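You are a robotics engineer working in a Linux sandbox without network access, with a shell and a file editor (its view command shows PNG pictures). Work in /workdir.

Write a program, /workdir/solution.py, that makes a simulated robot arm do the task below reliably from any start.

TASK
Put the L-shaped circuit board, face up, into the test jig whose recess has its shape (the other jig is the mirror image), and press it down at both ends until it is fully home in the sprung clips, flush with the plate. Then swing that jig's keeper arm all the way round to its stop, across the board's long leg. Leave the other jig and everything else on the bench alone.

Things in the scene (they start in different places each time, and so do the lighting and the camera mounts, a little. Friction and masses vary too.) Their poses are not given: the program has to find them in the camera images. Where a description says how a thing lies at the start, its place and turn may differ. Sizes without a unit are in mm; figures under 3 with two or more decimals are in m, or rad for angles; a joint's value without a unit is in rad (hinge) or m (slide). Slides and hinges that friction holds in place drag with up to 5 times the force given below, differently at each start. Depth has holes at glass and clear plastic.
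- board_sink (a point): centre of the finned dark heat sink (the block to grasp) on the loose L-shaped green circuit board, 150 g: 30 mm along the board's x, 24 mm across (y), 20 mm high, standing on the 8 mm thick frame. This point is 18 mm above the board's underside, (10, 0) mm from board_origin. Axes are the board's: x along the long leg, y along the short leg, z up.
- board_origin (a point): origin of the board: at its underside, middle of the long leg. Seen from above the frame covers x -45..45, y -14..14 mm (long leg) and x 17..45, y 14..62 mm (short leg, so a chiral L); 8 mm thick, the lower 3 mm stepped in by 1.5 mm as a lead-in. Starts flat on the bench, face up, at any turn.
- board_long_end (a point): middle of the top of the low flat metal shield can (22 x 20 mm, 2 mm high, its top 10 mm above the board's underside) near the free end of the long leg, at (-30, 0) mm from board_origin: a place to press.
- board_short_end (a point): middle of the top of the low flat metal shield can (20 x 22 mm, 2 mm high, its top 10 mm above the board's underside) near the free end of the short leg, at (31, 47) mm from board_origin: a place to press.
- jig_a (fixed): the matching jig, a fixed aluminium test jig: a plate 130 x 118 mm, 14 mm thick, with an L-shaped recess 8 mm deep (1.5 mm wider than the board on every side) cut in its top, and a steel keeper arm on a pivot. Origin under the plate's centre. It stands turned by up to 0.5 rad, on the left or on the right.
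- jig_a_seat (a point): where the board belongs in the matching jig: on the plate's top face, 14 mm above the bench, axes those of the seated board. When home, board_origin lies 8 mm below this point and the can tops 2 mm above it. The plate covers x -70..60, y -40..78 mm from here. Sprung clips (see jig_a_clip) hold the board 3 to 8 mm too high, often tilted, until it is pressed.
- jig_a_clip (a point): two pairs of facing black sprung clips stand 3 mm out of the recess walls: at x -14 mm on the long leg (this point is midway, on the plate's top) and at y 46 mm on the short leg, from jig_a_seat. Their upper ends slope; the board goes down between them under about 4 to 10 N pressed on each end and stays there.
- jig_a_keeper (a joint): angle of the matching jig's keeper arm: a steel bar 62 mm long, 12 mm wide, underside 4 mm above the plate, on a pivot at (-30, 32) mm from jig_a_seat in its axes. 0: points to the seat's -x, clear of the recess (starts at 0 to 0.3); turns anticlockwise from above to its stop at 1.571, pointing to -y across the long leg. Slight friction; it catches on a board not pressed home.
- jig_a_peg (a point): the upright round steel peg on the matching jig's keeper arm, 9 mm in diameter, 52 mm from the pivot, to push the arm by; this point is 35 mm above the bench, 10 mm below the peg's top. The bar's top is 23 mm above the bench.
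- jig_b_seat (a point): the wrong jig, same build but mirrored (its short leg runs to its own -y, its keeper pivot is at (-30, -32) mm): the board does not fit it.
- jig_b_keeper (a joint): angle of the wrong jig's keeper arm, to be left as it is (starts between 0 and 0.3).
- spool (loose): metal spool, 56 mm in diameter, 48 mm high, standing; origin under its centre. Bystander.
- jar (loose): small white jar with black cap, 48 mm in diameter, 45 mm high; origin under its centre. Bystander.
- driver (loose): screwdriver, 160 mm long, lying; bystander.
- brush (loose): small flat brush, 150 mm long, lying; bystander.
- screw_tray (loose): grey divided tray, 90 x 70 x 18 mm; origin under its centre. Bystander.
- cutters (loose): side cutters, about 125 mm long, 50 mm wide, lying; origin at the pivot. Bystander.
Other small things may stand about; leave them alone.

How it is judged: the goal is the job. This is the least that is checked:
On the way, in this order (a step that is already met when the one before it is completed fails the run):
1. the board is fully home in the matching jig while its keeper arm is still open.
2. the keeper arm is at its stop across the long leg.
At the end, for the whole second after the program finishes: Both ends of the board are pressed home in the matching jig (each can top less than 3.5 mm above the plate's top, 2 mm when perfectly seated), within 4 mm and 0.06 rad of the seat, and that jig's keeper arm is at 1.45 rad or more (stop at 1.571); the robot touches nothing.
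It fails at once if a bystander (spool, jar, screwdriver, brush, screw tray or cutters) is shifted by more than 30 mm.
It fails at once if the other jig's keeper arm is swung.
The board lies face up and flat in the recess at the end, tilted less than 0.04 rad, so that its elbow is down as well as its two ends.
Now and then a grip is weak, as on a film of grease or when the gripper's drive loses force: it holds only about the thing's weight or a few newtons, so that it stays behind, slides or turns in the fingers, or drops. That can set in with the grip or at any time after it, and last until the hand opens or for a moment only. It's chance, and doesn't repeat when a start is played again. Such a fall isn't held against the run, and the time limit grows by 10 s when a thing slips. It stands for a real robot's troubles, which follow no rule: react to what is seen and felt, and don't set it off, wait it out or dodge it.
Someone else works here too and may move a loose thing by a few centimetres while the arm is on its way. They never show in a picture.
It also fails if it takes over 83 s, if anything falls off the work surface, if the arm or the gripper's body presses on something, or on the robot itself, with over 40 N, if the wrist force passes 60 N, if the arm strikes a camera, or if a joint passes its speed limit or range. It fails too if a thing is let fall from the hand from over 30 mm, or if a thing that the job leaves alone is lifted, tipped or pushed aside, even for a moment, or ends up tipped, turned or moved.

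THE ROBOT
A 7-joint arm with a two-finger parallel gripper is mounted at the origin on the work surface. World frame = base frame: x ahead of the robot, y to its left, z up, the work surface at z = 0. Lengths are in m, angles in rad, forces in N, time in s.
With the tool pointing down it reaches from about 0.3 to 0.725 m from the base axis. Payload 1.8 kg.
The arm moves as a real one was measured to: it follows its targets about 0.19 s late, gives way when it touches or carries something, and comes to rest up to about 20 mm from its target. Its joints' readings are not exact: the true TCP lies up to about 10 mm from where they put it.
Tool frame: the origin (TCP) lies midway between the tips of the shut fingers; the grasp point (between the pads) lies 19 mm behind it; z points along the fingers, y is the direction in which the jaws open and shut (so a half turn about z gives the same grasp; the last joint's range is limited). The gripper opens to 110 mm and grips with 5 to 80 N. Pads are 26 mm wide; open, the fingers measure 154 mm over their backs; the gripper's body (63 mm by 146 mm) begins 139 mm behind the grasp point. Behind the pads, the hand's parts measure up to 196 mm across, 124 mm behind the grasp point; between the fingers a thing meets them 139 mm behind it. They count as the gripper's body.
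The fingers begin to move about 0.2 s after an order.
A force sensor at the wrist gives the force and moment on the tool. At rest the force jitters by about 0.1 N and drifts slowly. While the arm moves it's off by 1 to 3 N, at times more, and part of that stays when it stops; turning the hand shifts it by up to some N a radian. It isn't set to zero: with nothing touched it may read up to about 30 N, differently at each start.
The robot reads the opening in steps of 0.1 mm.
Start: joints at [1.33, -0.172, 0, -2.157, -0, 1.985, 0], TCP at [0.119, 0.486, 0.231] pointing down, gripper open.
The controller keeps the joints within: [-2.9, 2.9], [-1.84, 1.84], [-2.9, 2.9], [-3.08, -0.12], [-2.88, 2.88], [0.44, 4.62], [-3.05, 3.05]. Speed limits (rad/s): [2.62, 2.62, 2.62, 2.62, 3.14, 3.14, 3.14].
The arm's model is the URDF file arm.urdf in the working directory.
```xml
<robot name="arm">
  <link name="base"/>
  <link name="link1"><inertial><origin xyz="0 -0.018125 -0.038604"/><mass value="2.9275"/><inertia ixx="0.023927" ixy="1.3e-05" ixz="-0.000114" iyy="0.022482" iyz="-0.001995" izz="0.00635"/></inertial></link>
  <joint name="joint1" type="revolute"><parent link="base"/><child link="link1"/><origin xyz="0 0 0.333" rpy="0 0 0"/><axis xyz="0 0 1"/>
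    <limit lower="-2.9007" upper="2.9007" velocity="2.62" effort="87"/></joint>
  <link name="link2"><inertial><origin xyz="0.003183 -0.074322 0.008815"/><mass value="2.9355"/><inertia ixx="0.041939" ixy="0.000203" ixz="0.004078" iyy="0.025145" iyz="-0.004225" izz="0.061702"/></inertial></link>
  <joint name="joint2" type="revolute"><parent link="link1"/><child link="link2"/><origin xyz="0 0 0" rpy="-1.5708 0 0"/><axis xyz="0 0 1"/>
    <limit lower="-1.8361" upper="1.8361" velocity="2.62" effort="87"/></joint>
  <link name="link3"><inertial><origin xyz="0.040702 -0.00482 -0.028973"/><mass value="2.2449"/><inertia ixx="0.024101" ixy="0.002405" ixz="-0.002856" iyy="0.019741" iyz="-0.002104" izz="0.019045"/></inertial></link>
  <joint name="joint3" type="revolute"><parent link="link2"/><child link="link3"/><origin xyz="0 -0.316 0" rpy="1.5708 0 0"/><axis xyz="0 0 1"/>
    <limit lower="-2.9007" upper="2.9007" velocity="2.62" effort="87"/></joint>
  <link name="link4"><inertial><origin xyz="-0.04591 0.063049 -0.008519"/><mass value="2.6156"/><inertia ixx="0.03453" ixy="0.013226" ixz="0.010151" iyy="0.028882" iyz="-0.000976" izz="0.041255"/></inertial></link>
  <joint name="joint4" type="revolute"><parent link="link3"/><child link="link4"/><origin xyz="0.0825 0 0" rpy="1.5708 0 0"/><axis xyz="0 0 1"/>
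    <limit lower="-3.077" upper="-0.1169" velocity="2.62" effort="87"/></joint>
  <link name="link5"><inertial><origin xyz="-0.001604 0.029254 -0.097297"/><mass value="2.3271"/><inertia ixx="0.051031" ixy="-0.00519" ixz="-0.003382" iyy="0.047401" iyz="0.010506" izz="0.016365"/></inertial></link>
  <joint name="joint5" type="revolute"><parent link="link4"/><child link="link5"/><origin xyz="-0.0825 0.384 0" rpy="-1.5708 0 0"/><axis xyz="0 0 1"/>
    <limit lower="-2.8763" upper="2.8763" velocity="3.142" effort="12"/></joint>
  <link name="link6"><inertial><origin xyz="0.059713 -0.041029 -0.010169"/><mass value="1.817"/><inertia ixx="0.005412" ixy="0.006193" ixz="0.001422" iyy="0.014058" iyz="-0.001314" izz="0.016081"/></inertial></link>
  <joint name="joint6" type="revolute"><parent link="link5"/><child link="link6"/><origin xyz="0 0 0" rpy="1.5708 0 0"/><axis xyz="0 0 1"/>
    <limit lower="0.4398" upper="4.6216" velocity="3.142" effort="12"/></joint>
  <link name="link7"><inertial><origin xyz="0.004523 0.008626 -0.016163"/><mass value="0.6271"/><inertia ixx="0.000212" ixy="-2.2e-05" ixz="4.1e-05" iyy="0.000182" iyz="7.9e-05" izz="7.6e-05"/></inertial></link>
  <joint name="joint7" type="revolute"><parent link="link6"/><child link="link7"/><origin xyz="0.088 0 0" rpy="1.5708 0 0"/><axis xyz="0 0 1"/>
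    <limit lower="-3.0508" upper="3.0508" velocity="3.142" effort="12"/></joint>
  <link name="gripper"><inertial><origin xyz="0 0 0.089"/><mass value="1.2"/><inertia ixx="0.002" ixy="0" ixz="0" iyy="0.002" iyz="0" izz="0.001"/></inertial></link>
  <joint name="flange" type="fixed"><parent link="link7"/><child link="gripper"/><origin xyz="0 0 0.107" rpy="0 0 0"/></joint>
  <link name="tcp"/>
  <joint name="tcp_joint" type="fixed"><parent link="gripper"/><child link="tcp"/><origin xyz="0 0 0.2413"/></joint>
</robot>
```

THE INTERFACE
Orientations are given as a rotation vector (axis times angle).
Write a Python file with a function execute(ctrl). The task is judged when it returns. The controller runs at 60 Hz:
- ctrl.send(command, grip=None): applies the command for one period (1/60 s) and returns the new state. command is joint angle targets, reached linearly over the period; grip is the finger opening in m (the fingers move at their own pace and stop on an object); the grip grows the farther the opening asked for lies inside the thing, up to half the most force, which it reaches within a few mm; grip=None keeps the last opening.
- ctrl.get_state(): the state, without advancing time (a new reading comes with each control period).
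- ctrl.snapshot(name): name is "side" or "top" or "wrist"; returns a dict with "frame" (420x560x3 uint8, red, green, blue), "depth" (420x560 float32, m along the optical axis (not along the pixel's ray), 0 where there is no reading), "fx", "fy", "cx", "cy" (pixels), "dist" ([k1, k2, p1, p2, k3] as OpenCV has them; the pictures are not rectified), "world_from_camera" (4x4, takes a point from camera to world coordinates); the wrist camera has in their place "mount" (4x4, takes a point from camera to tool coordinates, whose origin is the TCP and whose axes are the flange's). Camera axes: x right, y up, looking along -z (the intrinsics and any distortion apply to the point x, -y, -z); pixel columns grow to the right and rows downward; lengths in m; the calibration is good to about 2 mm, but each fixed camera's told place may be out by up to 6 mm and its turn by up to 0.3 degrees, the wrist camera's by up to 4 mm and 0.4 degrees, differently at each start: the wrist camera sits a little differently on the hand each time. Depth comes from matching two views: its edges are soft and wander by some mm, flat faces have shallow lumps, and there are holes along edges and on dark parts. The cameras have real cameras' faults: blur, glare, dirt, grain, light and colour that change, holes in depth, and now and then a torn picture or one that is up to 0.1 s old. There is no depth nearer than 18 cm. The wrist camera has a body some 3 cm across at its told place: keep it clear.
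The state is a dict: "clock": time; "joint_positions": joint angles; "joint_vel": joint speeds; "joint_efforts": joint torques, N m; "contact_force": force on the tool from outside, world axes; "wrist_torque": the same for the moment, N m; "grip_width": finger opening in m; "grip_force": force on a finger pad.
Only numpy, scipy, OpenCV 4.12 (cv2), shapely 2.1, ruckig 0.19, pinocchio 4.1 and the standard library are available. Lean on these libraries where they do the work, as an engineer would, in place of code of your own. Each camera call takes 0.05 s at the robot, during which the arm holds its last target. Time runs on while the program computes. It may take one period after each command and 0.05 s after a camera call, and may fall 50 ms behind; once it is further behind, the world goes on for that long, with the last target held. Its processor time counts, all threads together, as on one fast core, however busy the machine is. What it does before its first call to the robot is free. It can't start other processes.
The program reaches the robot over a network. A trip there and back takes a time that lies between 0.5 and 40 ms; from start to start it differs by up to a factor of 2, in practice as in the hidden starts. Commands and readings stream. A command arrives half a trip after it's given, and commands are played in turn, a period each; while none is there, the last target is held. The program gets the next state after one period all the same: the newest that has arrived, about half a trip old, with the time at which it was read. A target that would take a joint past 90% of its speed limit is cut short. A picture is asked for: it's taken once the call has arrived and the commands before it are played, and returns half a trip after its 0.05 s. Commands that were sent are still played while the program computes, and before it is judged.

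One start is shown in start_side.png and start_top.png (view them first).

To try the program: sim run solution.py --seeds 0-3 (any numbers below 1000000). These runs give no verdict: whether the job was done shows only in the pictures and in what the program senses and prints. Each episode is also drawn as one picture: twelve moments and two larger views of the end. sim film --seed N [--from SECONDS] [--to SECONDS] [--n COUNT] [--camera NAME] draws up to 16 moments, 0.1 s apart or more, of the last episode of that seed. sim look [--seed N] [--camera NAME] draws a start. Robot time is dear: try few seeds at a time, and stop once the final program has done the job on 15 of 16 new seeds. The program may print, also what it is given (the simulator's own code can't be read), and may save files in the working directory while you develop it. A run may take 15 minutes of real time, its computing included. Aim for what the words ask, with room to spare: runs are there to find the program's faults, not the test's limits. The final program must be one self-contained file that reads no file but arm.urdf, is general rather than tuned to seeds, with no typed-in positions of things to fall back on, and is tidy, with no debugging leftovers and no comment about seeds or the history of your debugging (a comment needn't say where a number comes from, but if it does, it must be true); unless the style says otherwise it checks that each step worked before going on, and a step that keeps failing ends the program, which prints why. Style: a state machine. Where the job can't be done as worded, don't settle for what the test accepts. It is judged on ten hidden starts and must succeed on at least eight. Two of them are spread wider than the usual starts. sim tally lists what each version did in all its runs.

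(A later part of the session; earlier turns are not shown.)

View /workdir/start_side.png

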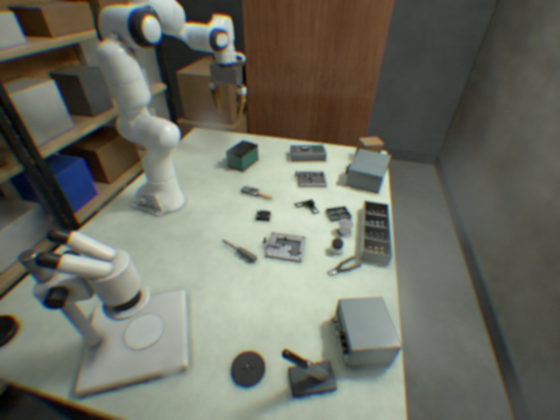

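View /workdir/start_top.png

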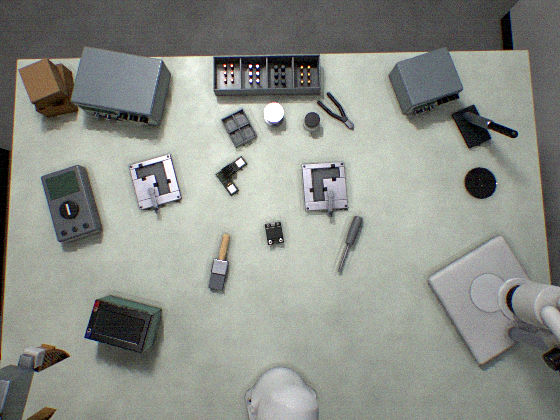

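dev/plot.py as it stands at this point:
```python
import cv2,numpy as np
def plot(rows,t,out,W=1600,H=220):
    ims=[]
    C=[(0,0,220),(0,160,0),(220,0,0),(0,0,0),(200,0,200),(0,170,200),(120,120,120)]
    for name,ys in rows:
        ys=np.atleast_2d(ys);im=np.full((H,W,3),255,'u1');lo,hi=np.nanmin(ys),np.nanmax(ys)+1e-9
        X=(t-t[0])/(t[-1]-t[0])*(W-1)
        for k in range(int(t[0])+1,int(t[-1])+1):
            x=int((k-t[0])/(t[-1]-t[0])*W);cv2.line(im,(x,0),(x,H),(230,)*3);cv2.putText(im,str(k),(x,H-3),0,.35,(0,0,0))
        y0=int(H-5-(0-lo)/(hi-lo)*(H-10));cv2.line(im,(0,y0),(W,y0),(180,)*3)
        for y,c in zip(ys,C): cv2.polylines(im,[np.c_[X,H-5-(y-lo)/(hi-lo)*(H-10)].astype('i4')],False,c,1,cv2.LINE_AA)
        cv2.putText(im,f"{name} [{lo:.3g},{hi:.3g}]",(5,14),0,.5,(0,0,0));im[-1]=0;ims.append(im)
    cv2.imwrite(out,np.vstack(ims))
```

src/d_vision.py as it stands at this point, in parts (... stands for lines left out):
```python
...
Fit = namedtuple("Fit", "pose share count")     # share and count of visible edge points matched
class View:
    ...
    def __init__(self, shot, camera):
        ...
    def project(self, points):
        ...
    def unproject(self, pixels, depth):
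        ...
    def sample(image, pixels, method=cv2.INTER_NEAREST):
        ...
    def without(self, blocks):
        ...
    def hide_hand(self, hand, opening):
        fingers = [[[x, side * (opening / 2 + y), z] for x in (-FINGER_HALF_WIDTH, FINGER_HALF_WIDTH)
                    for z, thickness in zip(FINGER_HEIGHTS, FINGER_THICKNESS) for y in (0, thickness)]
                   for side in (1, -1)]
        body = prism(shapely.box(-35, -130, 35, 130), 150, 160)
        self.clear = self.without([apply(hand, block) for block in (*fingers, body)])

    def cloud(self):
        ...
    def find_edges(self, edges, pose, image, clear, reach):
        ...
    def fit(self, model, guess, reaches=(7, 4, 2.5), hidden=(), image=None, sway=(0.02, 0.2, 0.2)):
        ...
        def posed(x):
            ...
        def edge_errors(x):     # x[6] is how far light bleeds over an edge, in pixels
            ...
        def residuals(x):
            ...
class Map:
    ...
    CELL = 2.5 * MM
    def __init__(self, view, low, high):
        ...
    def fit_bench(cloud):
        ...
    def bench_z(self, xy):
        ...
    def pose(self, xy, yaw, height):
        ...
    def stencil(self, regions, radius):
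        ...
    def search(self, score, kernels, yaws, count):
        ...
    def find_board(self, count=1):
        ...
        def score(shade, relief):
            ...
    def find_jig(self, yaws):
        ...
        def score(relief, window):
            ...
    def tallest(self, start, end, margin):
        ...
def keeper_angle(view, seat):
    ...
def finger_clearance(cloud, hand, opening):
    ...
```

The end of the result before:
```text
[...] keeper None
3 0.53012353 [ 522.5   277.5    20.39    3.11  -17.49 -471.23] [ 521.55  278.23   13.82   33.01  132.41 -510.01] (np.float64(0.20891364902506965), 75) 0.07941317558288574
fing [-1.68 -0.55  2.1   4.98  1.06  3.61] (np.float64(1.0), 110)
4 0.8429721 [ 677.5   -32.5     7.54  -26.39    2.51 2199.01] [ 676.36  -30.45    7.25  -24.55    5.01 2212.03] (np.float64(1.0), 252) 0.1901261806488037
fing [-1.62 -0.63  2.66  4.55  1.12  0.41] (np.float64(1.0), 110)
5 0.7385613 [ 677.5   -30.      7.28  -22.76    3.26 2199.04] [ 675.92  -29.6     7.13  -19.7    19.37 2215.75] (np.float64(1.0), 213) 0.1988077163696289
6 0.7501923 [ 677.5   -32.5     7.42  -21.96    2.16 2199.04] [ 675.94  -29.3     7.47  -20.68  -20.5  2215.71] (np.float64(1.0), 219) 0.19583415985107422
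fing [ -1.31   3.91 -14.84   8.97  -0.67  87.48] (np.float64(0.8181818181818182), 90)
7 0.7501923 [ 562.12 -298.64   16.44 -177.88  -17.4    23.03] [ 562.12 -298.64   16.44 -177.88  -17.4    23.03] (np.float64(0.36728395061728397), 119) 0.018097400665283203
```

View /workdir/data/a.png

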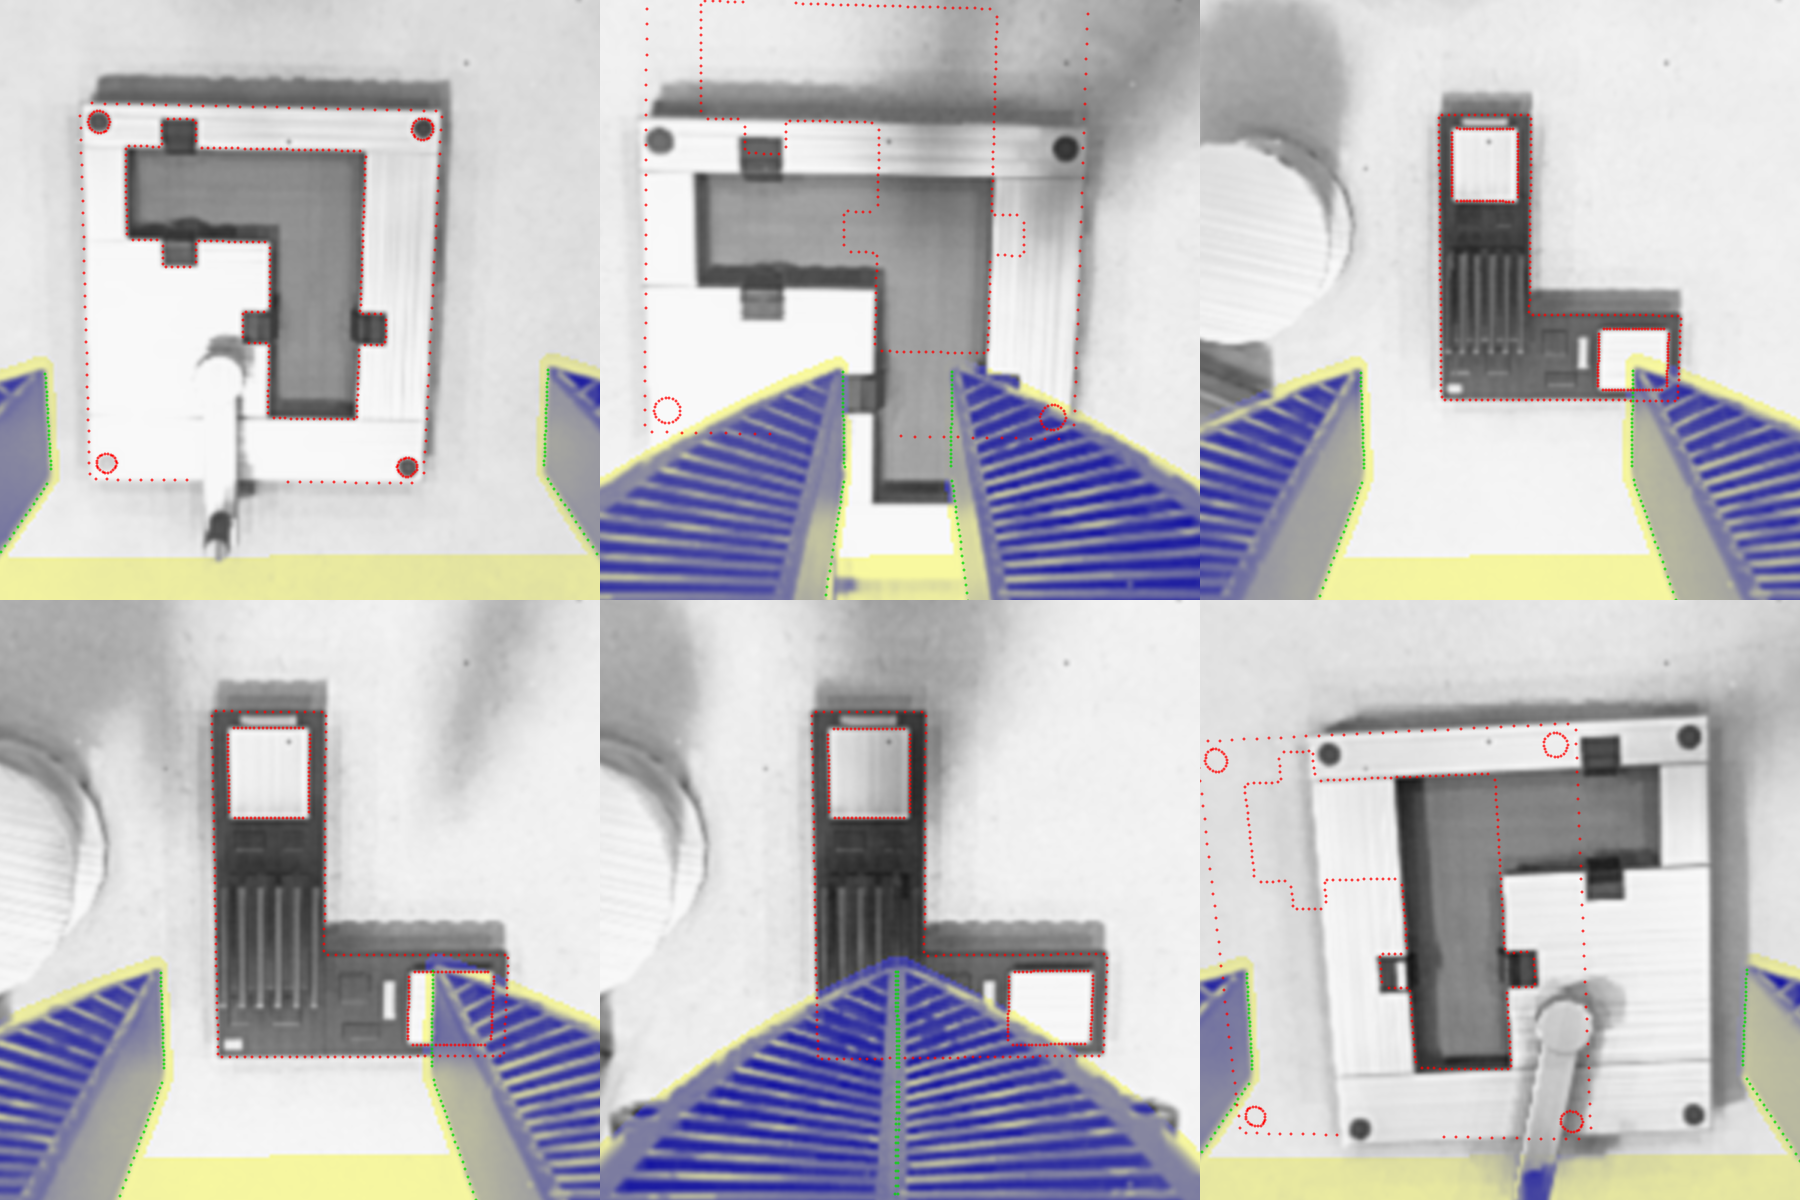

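```bash
cd /workdir; sed -i 's/body = prism(shapely.box(-35, -130, 35, 130), 150, 160)/body = prism(shapely.box(-30, -130, 23, 130), 158, 165)/' src/d_vision.py
cat > src/e_job.py <<'E'
# ------------------------------------------------------------ state machine

class State(Enum):
    SURVEY = auto()
    INSPECT_JIG = auto()
    FIND_BOARD = auto()
    GRASP = auto()
    CARRY = auto()
    ALIGN = auto()
    INSERT = auto()
    SET_DOWN = auto()
    PRESS = auto()
    CHECK_HOME = auto()
    SWING_KEEPER = auto()
    CHECK_KEEPER = auto()
    DONE = auto()


class Setback(Exception):
    """A step's check failed; the job goes on in state `resume`."""

    def __init__(self, reason, resume):
        super().__init__(reason)
        self.resume = resume


# The hand's turn on the board and the sink's thickness between the pads, best first.
Grasp = namedtuple("Grasp", "yaw thickness")
GRASPS = (Grasp(0.0, 24 * MM), Grasp(np.pi / 2, 30 * MM))

TIME_LIMIT, SLIP_ALLOWANCE = 83.0, 10.0
MAX_SETBACKS = 4                    # in any one state
TIP_HEIGHT = 12 * MM                # fingertips over the board's underside when grasping
JAW_MARGIN = 12 * MM                # opening beyond the sink's thickness
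LOOK_HEIGHT = 0.10
HOVER = frame(z=7 * MM)             # the board just above the clips, in the jig's frame
TOUCH_FORCE, INSERT_FORCE, PRESS_FORCE, KEEPER_FORCE = 6.0, 14.0, 18.0, 10.0
HOME_TOLERANCE = 1.0 * MM


class Job:
    def __init__(self, ctrl, model):
        self.ctrl = ctrl
        self.arm = Arm(ctrl, model)
        self.park = self.arm.pose
        self.deadline = TIME_LIMIT
        self.setbacks = dict.fromkeys(State, 0)
        self.mount = None           # wrist camera in the hand's frame, once checked on the fingers
        self.layout = None          # the top camera's Map
        self.seat = None            # the matching jig
        self.board = None           # the board where it last lay
        self.cloud = None           # depth points around it
        self.grasp = None
        self.in_hand = None         # the board in the hand's frame
        self.keeper = 0.0

    def run(self):
        state = State.SURVEY
        while state is not State.DONE:
            print(f"{self.arm.clock:5.1f} s  {state.name}")
            try:
                state = getattr(self, state.name.lower())()
            except Setback as setback:
                print(f"         setback: {setback}")
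                self.setbacks[state] += 1
                if self.setbacks[state] >= MAX_SETBACKS:
                    return self.give_up(f"{state.name} keeps failing: {setback}")
                state = setback.resume
            if self.arm.clock > self.deadline and state is not State.DONE:
                return self.give_up(f"out of time before {state.name}")
        print(f"{self.arm.clock:5.1f} s  done: the board is home and the keeper is at its stop")

    def give_up(self, reason):
        print(f"gave up: {reason}")
        self.rise(LOOK_HEIGHT)

    # ---- looking

    def look(self):
        """Settle and take a wrist picture. Returns it with the hand's pose."""
        self.arm.settle()
        shot = self.ctrl.snapshot("wrist")
        hand = self.arm.forward(self.ctrl.get_state()["joint_positions"])
        mount = HAND_DOWN @ shot["mount"]
        if self.mount is None and self.arm.width > OPEN - 5 * MM:
            self.mount = self.calibrate(shot, mount)
        view = View(shot, hand @ (mount if self.mount is None else self.mount))
        view.hide_hand(hand, self.arm.width)
        return view, hand

    def calibrate(self, shot, mount):
        """The camera's mount corrected by where it sees the open fingers, or None."""
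        view = View(shot, mount)
        fit = view.fit(fingers_model(self.arm.width), np.eye(4), (9, 4, 2.5), image=view.blue,
                       sway=(4 * MM, 0.002, 0.005))
        plausible = np.linalg.norm(fit.pose[:3, 3]) < 8 * MM and abs(yaw_of(fit.pose)) < 0.02
        return inverse(fit.pose) @ mount if plausible and fit.share > 0.9 else None

    def see_jig(self, view, board):
        """Refresh the jig's pose from the parts of it that the board leaves in sight."""
        fit = view.fit(JIG, self.seat, (5, 3, 2), [apply(board, block) for block in BOARD_BLOCKS],
                       sway=(3 * MM, 0.01, 0.01))
        if fit.share > 0.55 and fit.count > 30:
            self.seat = fit.pose
            return True
        return False

    def see_held_board(self):
        """Refresh the board's pose in the hand. Returns the view and the board's pose."""
        for reaches in ((5, 3, 2), (9, 5, 3, 2), (16, 9, 5, 2)):
            self.check_grip()
            view, hand = self.look()
            fit = view.fit(BOARD, hand @ self.in_hand, reaches, sway=(5 * MM, 0.02, 0.03))
            if fit.share > 0.65 and fit.count > 50:
                self.in_hand = inverse(hand) @ fit.pose
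                if tilt_of(self.in_hand) > 0.25:
                    break
                return view, fit.pose
        self.check_grip()
        raise Setback("the board has shifted too far in the fingers", State.SET_DOWN)

    def see_board_in_jig(self):
        """Look into the jig. Returns the view and the board's pose in the jig's frame."""
        self.arm.grip = OPEN
        self.arm.move(self.seat @ frame(-0.025, 0.015, 0.07))
        self.arm.set_grip(OPEN)
        for _ in range(3):
            view, _ = self.look()
            if self.see_jig(view, self.seat @ HOME):
                fit = view.fit(BOARD_IN_JIG, self.seat @ HOME, sway=(5 * MM, 0.05, 0.03))
                if fit.share > 0.6 and fit.count > 40:
                    return view, inverse(self.seat) @ fit.pose
        self.board = self.seat @ HOME
        raise Setback("the board is not seen in the recess", State.FIND_BOARD)

    @staticmethod
    def in_recess(board):
        """Whether a board pose in the jig's frame is lined up with the recess."""
        return np.hypot(*board[:2, 3]) < 2.2 * MM and abs(yaw_of(board)) < 0.04 and tilt_of(board) < 0.15

    # ---- moving

    def rise(self, z):
        hand = self.arm.pose
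        if hand[2, 3] < z:
            self.arm.move(at_height(hand, z), 0.2)

    def touched(self):
        return self.arm.force[2] > TOUCH_FORCE

    def dropped(self):
        return self.arm.width < self.grasp.thickness - 5 * MM

    def check_grip(self):
        if self.dropped():
            hand = self.arm.pose
            self.board = self.layout.pose((hand @ self.in_hand)[:2, 3], yaw_of(hand @ self.in_hand), 0)
            self.deadline = TIME_LIMIT + SLIP_ALLOWANCE
            raise Setback("the board slipped out of the fingers", State.FIND_BOARD)

    def move_board(self, board, speed, guarded=False):
        """Move the held board to a pose. Returns False if it met something on the way."""
        arrived = self.arm.move(board @ inverse(self.in_hand), speed,
                                lambda: self.dropped() or (guarded and self.touched()))
        self.check_grip()
        return arrived

    def let_go(self):
        self.arm.set_grip(self.grasp.thickness + JAW_MARGIN)
        self.rise(self.arm.pose[2, 3] + 0.035)

    def plan_grasp(self):
        """Choose the grasp and the hand's pose on the board that leave the fingers room."""
        x, y, _ = apply(inverse(self.board), self.cloud).T / MM
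        others = self.cloud[~shapely.contains_xy(BOARD_OUTLINE.buffer(4), x, y)]
        options = []
        for grasp in GRASPS:
            for shift in (0, 3 * MM, -3 * MM):
                hold = frame(SINK_X, 0, TIP_HEIGHT, grasp.yaw) @ frame(y=shift)
                room = finger_clearance(others, self.board @ hold, grasp.thickness + JAW_MARGIN)
                reachable = abs(Arm.wrist_angle(self.board @ hold)) < Arm.WRIST_RANGE + 0.06
                options.append((min(room, 5 * MM) - (0 if reachable else 2 * MM), grasp, hold))
        return max(options, key=lambda option: option[0])[1:]

    def press_at(self, point, force):
        """Press on a point of the seated board with the shut fingertips."""
        target = self.seat @ HOME @ frame(*point)
        self.arm.move(target @ frame(z=max(0.04 - point[2], 0.02)), 0.25)
        self.arm.set_grip(0.0)
        self.arm.move(target @ frame(z=12 * MM), 0.15)
        self.arm.settle(1.5 * MM, 0.5)
        self.arm.tare()
        touched = not self.arm.move(target @ frame(z=-10 * MM), 0.025, self.touched)
        pressed = touched and self.arm.press(-self.seat[:3, 2], force) is not None
        self.arm.move(target @ frame(z=max(0.04 - point[2], 0.02)), 0.2)
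        if not pressed:
            raise Setback("the fingers met no firm stop on the board", State.CHECK_HOME)

    # ---- states

    def survey(self):
        """Find the matching jig and the board from the top camera, with the arm out of its way."""
        if self.layout is not None:
            self.rise(self.park[2, 3])
            self.arm.move(self.park)
        shot = self.ctrl.snapshot("top")
        self.layout = Map(View(shot, shot["world_from_camera"]), (0.25, -0.55), (0.8, 0.55))
        score, self.board = self.layout.find_board()[0]
        if score < 0.6:
            raise Setback("the top camera does not see the board", State.SURVEY)
        if self.seat is not None:
            return State.FIND_BOARD
        score, seat = self.layout.find_jig(np.radians(np.arange(-54, 55, 6)))
        if score < 0.55:
            raise Setback("the top camera does not see the matching jig", State.SURVEY)
        self.seat = seat
        return State.INSPECT_JIG

    def inspect_jig(self):
        """Confirm from close by that the recess has the board's shape, and measure it."""
        self.arm.grip = OPEN
        self.arm.move(self.seat @ frame(-0.02, 0.019, LOOK_HEIGHT), 0.45)
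        for _ in range(3):
            view, _ = self.look()
            centre = self.seat[:2, 3]
            _, guess = Map(view, centre - 0.14, centre + 0.14).find_jig(
                yaw_of(self.seat) + np.radians(np.arange(-12, 13, 3)))
            fit = view.fit(JIG, guess)
            if fit.share > 0.65:
                self.seat = fit.pose
                self.keeper = keeper_angle(view, self.seat) or 0.0
                return State.FIND_BOARD
        self.seat = None
        raise Setback("the jig does not have the board's shape", State.SURVEY)

    def find_board(self):
        """Look for the board around where it was last known to be."""
        self.rise(LOOK_HEIGHT - 0.02)
        self.arm.grip = OPEN
        above = self.board @ frame(-0.005, 0.015)
        self.arm.move(self.layout.pose(above[:2, 3], yaw_of(above), LOOK_HEIGHT + 0.01))
        self.arm.set_grip(OPEN)
        for _ in range(2):
            view, _ = self.look()
            centre = self.board[:2, 3]
            local = Map(view, centre - 0.17, centre + 0.17)
            for _, guess in local.find_board(3):
                fit = view.fit(BOARD, guess, (9, 5, 3, 2))
                if fit.share > 0.65 and fit.count > 100:
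                    level = local.pose(fit.pose[:2, 3], yaw_of(fit.pose), 0)
                    lies_flat = tilt_of(inverse(level) @ fit.pose) < 0.05
                    self.board = at_height(level, fit.pose[2, 3]) if lies_flat else fit.pose
                    self.cloud = view.cloud()
                    return State.PRESS if self.in_recess(inverse(self.seat) @ self.board) else State.GRASP
        raise Setback("the board is not where it was expected", State.SURVEY)

    def grasp_sink(self):
        """Take the board by its heat sink, after a last look from just above it."""
        self.grasp, hold = self.plan_grasp()
        self.arm.grip = self.grasp.thickness + JAW_MARGIN
        self.arm.move(self.board @ hold @ frame(z=0.045), 0.25)
        self.arm.set_grip(self.arm.grip)
        view, _ = self.look()
        fit = view.fit(BOARD, self.board, sway=(5 * MM, 0.005, 0.03))
        if fit.share < 0.6 or np.linalg.norm(fit.pose[:3, 3] - self.board[:3, 3]) > 6 * MM:
            raise Setback("the board has been moved", State.FIND_BOARD)
        self.board = fit.pose
        self.arm.move(self.board @ hold @ frame(z=0.022), 0.15)
        self.arm.settle(1.0 * MM, 0.5)
        self.arm.tare()
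        if not self.arm.move(self.board @ hold, 0.04, self.touched):
            raise Setback("the fingers landed on something", State.FIND_BOARD)
        self.arm.settle(1.0 * MM, 0.5)
        self.arm.set_grip(self.grasp.thickness - 12 * MM)
        if abs(self.arm.width - self.grasp.thickness) > 3.5 * MM:
            self.let_go()
            raise Setback("the fingers did not close on the heat sink", State.FIND_BOARD)
        self.in_hand = inverse(frame(SINK_X, 0, TIP_HEIGHT, self.grasp.yaw))
        return State.CARRY

    def carry(self):
        """Lift the board just clear of what lies on the way and bring it over the recess."""
        clear = max(self.layout.tallest(self.board, self.seat, 0.09), 45 * MM) + 12 * MM
        z = self.seat[2, 3] - PLATE_HEIGHT + min(clear, LOOK_HEIGHT)
        self.move_board(at_height(self.arm.pose @ self.in_hand, z), 0.15)
        self.see_held_board()
        self.move_board(at_height(self.seat, z), 0.25)
        return State.ALIGN

    def align(self):
        """Bring the board just over the recess, seeing both in the same picture."""
        for _ in range(6):
            view, board = self.see_held_board()
            seen = self.see_jig(view, board)
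            error = inverse(self.seat @ HOVER) @ board
            if seen and np.linalg.norm(error[:3, 3]) < 2.5 * MM and abs(yaw_of(error)) < 0.02:
                self.move_board(self.seat @ HOVER, 0.05)
                self.arm.settle(0.4 * MM)
                return State.INSERT
            self.arm.tare()
            if not self.move_board(self.seat @ HOVER, 0.08, guarded=True):
                self.rise(self.arm.pose[2, 3] + 0.015)
        raise Setback("the board cannot be lined up with the recess", State.ALIGN)

    def insert(self):
        """Push the board into the clips and let go only when it is seen in the recess."""
        self.arm.tare()
        if not self.move_board(self.seat @ HOME @ frame(z=-4 * MM), 0.02, guarded=True):
            self.arm.press(-self.seat[:3, 2], INSERT_FORCE)
        for _ in range(2):
            self.check_grip()
            view, hand = self.look()
            fit = view.fit(BOARD_IN_JIG, hand @ self.in_hand, sway=(3 * MM, 0.03, 0.02))
            self.see_jig(view, fit.pose)
            board = inverse(self.seat) @ fit.pose
            if fit.share > 0.5 and self.in_recess(board) and board[2, 3] < 1.0 * MM:
                self.let_go()
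                return State.PRESS
        self.rise(self.arm.pose[2, 3] + 0.02)
        raise Setback("the board did not enter the recess", State.ALIGN)

    def set_down(self):
        """Put a badly held board back where it was picked up, to take it afresh."""
        self.rise(LOOK_HEIGHT)
        self.move_board(at_height(self.board, LOOK_HEIGHT - TIP_HEIGHT), 0.2)
        self.arm.settle()
        self.arm.tare()
        self.move_board(self.board @ frame(z=-2 * MM), 0.05, guarded=True)
        self.let_go()
        return State.FIND_BOARD

    def press(self):
        """Press both ends home; when that has not been enough, the middle too, and harder."""
        force = PRESS_FORCE + 4.0 * self.setbacks[State.CHECK_HOME]
        self.arm.grip = 0.0
        if self.setbacks[State.CHECK_HOME]:
            self.press_at(np.array([SINK_X + 8 * MM, 0, SINK_TOP]), force)
        self.press_at(SHORT_END, force)
        self.press_at(LONG_END, force)
        return State.CHECK_HOME

    def check_home(self):
        """Measure how high both ends and the elbow stand."""
        view, board = self.see_board_in_jig()
        if not self.in_recess(board):
            self.board = self.seat @ board
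            raise Setback("the board lies beside the recess", State.FIND_BOARD)
        points = np.array([LONG_END, SHORT_END, ELBOW])
        proud = apply(board, points)[:, 2] - apply(HOME, points)[:, 2]
        print("         long end, short end and elbow above home (mm):", np.round(proud / MM, 1))
        if proud[:2].max() > HOME_TOLERANCE or tilt_of(board) > 0.03:
            raise Setback("the board is not fully home", State.PRESS)
        angle = keeper_angle(view, self.seat)
        self.keeper = self.keeper if angle is None else angle
        return State.SWING_KEEPER

    def swing_keeper(self):
        """Push the peg round with the back of the shut fingers until the stop is felt."""
        def hand_at(angle, turn):
            return self.seat @ PIVOT @ frame(yaw=angle) @ frame(-PEG_RADIUS, 12 * MM, 18 * MM, turn)

        angle, end = self.keeper - 0.4, KEEPER_STOP + 0.3
        turn = min((0.0, np.pi), key=lambda turn: max(
            abs(Arm.wrist_angle(hand_at(a, turn))) for a in np.linspace(angle, end, 20)))
        self.arm.grip = 0.0
        self.arm.move(hand_at(angle, turn) @ frame(z=0.03))
        self.arm.set_grip(0.0)
        self.arm.settle(1.5 * MM, 0.5)
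        self.arm.tare()
        if not self.arm.move(hand_at(angle, turn), 0.06, self.touched):
            self.rise(self.seat[2, 3] + 0.05)
            raise Setback("the fingers landed on something behind the peg", State.CHECK_HOME)
        rate, blocked = 0.0, False
        while angle < end and not blocked:
            rate += np.clip((0.9 if angle < KEEPER_STOP - 0.35 else 0.3) - rate, -2 * DT, 2 * DT)
            angle += rate * DT
            self.arm.x_ref = self.arm.coordinates(hand_at(angle, turn))
            self.arm.step()
            blocked = self.arm.force @ hand_at(angle, 0.0)[:3, 1] > KEEPER_FORCE
        self.arm.move(hand_at(angle - 0.3, turn), 0.1)
        self.rise(self.seat[2, 3] + 0.05)
        if not blocked:
            raise Setback("the keeper's stop was not felt", State.CHECK_HOME)
        return State.CHECK_KEEPER

    def check_keeper(self):
        """See that the keeper lies across the long leg."""
        self.arm.grip = OPEN
        self.arm.move(self.seat @ frame(-0.045, 0.0, 0.07, 0.6))
        self.arm.set_grip(OPEN)
        for _ in range(3):
            view, _ = self.look()
            angle = keeper_angle(view, self.seat)
            if angle is not None:
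                print(f"         keeper at {angle:.2f} rad")
                if angle > KEEPER_STOP - 0.08:
                    return State.DONE
        raise Setback("the keeper is not seen at its stop", State.CHECK_HOME)


def execute(ctrl):
    Job(ctrl, pin.buildModelFromUrdf("arm.urdf")).run()
E
sed -i 's/    GRASP = auto()/    GRASP_SINK = auto()/; s/else State.GRASP$/else State.GRASP_SINK/' src/e_job.py
cat > dev/rec.py <<'E'

import pickle as _pk, time as _tm
_exec=execute
_R=dict(log=[],pics=[],fits=[])
_fit=View.fit
def _f(self,model,guess,*a,**k):
    r=_fit(self,model,guess,*a,**k)
    n='JIG' if model is JIG else 'BOARD' if model is BOARD else 'CANS' if model is BOARD_IN_JIG else 'FING'
    _R['fits'].append(dict(pic=len(_R['pics'])-1,name=n,guess=guess,pose=r.pose,share=r.share,count=r.count,camera=self.camera,clear=np.packbits(self.clear),a=a,k={x:y for x,y in k.items() if x!='image'}))
    d=inverse(guess)@r.pose
    print('           fit',len(_R['pics'])-1,n,'%.2f'%r.share,r.count,'moved',np.round(d[:3,3]*1e3,1),np.round(pin.log3(d[:3,:3])*1e3))
    return r
View.fit=_f
class _P:
    def __init__(s,c): s.c=c
    def get_state(s): return s.c.get_state()
    def send(s,u,g=None):
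        st=s.c.send(u,g);_R['log'].append((u,s.job.arm.x_ref.copy(),s.job.arm.zero,st));return st
    def snapshot(s,n):
        p=s.c.snapshot(n);_R['pics'].append((n,p,s.c.get_state()));return p
def execute(ctrl):
    p=_P(ctrl);j=Job(p,pin.buildModelFromUrdf("arm.urdf"));p.job=j
    try: j.run()
    finally:
        n='/workdir/data/r%d.pkl'%(int(abs(_R['pics'][0][1]['world_from_camera'][0,3])*1e7)%100000);print('rec',n);_pk.dump(_R,open(n,'wb'))
E
cat > dev/build.sh <<'E'
cd /workdir; cat src/[a-e]_*.py > solution.py; cat solution.py dev/rec.py > dev/run.py
E
sh dev/build.sh; sim run dev/run.py --seeds 0
```

```text
seed 0: ran (41.09 s, 1.52 s of it while the program computed)
  peaks (forces smoothed over 0.04 s; joint_speed as a share of its limit): {'wrist_N': 20.19, 'joint_speed': 0.62}
  printed:
      0.0 s  SURVEY
      0.0 s  INSPECT_JIG
               fit 1 FING 1.00 110 moved [-1.7 -0.6  2.4] [ 7. -0.  4.]
               fit 1 JIG 0.98 390 moved [ 0.9 -0.1  0. ] [-0. -2. 19.]
      4.0 s  FIND_BOARD
               fit 2 BOARD 0.92 263 moved [-0.  -0.8 -0.2] [-2. -8. 15.]
      7.7 s  GRASP_SINK
               fit 3 BOARD 0.94 266 moved [ 1.5 -0.4  0.6] [-8. -3.  2.]
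     11.6 s  CARRY
               fit 4 BOARD 0.87 215 moved [ 1.3  0.1 -0.1] [ -2. -17.   1.]
     15.4 s  ALIGN
               fit 5 BOARD 0.93 227 moved [-0.5 -0.1  0.1] [-2.  0. -4.]
               fit 5 JIG 0.93 113 moved [-0.1  0.6 -0.3] [-2. -1. -0.]
               fit 6 BOARD 0.85 207 moved [ 0.1 -0.  -0.2] [ 2. -4. -1.]
               fit 6 JIG 0.80 83 moved [-0.9  0.1 -0.4] [ 0. -7. -0.]
     17.8 s  INSERT
               fit 7 CANS 0.99 150 moved [ 0.2 -0.  -0.2] [ -4. -14.   1.]
               fit 7 JIG 0.88 91 moved [-0.5 -0.2 -0.1] [1. 3. 1.]
     22.1 s  PRESS
     30.5 s  CHECK_HOME
               fit 8 JIG 0.96 247 moved [ 0.8 -0.3  0.8] [2. 7. 1.]
               fit 8 CANS 1.00 152 moved [0.9 0.6 0.1] [-11.  -7.   8.]
             long end, short end and elbow above home (mm): [-0.1 -0.2  0.6]
     31.6 s  SWING_KEEPER
     38.3 s  CHECK_KEEPER
             keeper at 1.60 rad
     39.6 s  done: the board is home and the keeper is at its stop
    rec /workdir/data/r38544.pkl
seed 0 drawn, picture: /workdir/pics/film_3_0.png
1 run
```

```bash
cd /workdir; cat > dev/show.py <<'E'
exec(open('/workdir/dev/lib.py').read())
from plot import plot
R=pickle.load(open(sys.argv[1],'rb'))
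L=R['log'];t=np.array([l[3]['clock'] for l in L]);X=np.array([l[1] for l in L]);P=np.array([kin.fk(l[3]['joint_positions'])[:3,3] for l in L])
F=np.array([l[3]['contact_force']-l[2] for l in L]);E=np.clip((P-np.roll(X[:,:3],5,0))*1e3,-6,6)
plot([('z',[P[:,2].clip(0,.1),X[:,2].clip(0,.1)]),('err',E.T),('F',F.T),('w',[[l[3]['grip_width']*1e3 for l in L],[l[3]['grip_force'] for l in L]])],t,'/workdir/data/b.png',W=1900,H=260)
ims=[]
for i,(n,s,st) in enumerate(R['pics']):
    if n!='wrist': continue
    fs=[f for f in R['fits'] if f['pic']==i and f['name']!='FING']
    v=View(s,(fs[0]['camera'] if fs else np.eye(4))@np.diag([1,-1,-1,1.]))
    im=draw(v,[(dict(JIG=JIG,BOARD=BOARD,CANS=BOARD_IN_JIG)[f['name']],f['pose']) for f in fs],k=2,half=115);cv2.putText(im,str(i),(5,20),0,.7,(255,0,0),2);ims.append(im)
sheet(ims,4)
E
python dev/show.py data/r38544.pkl
```

View /workdir/pics/film_3_0.png

View /workdir/data/a.png

View /workdir/data/b.png

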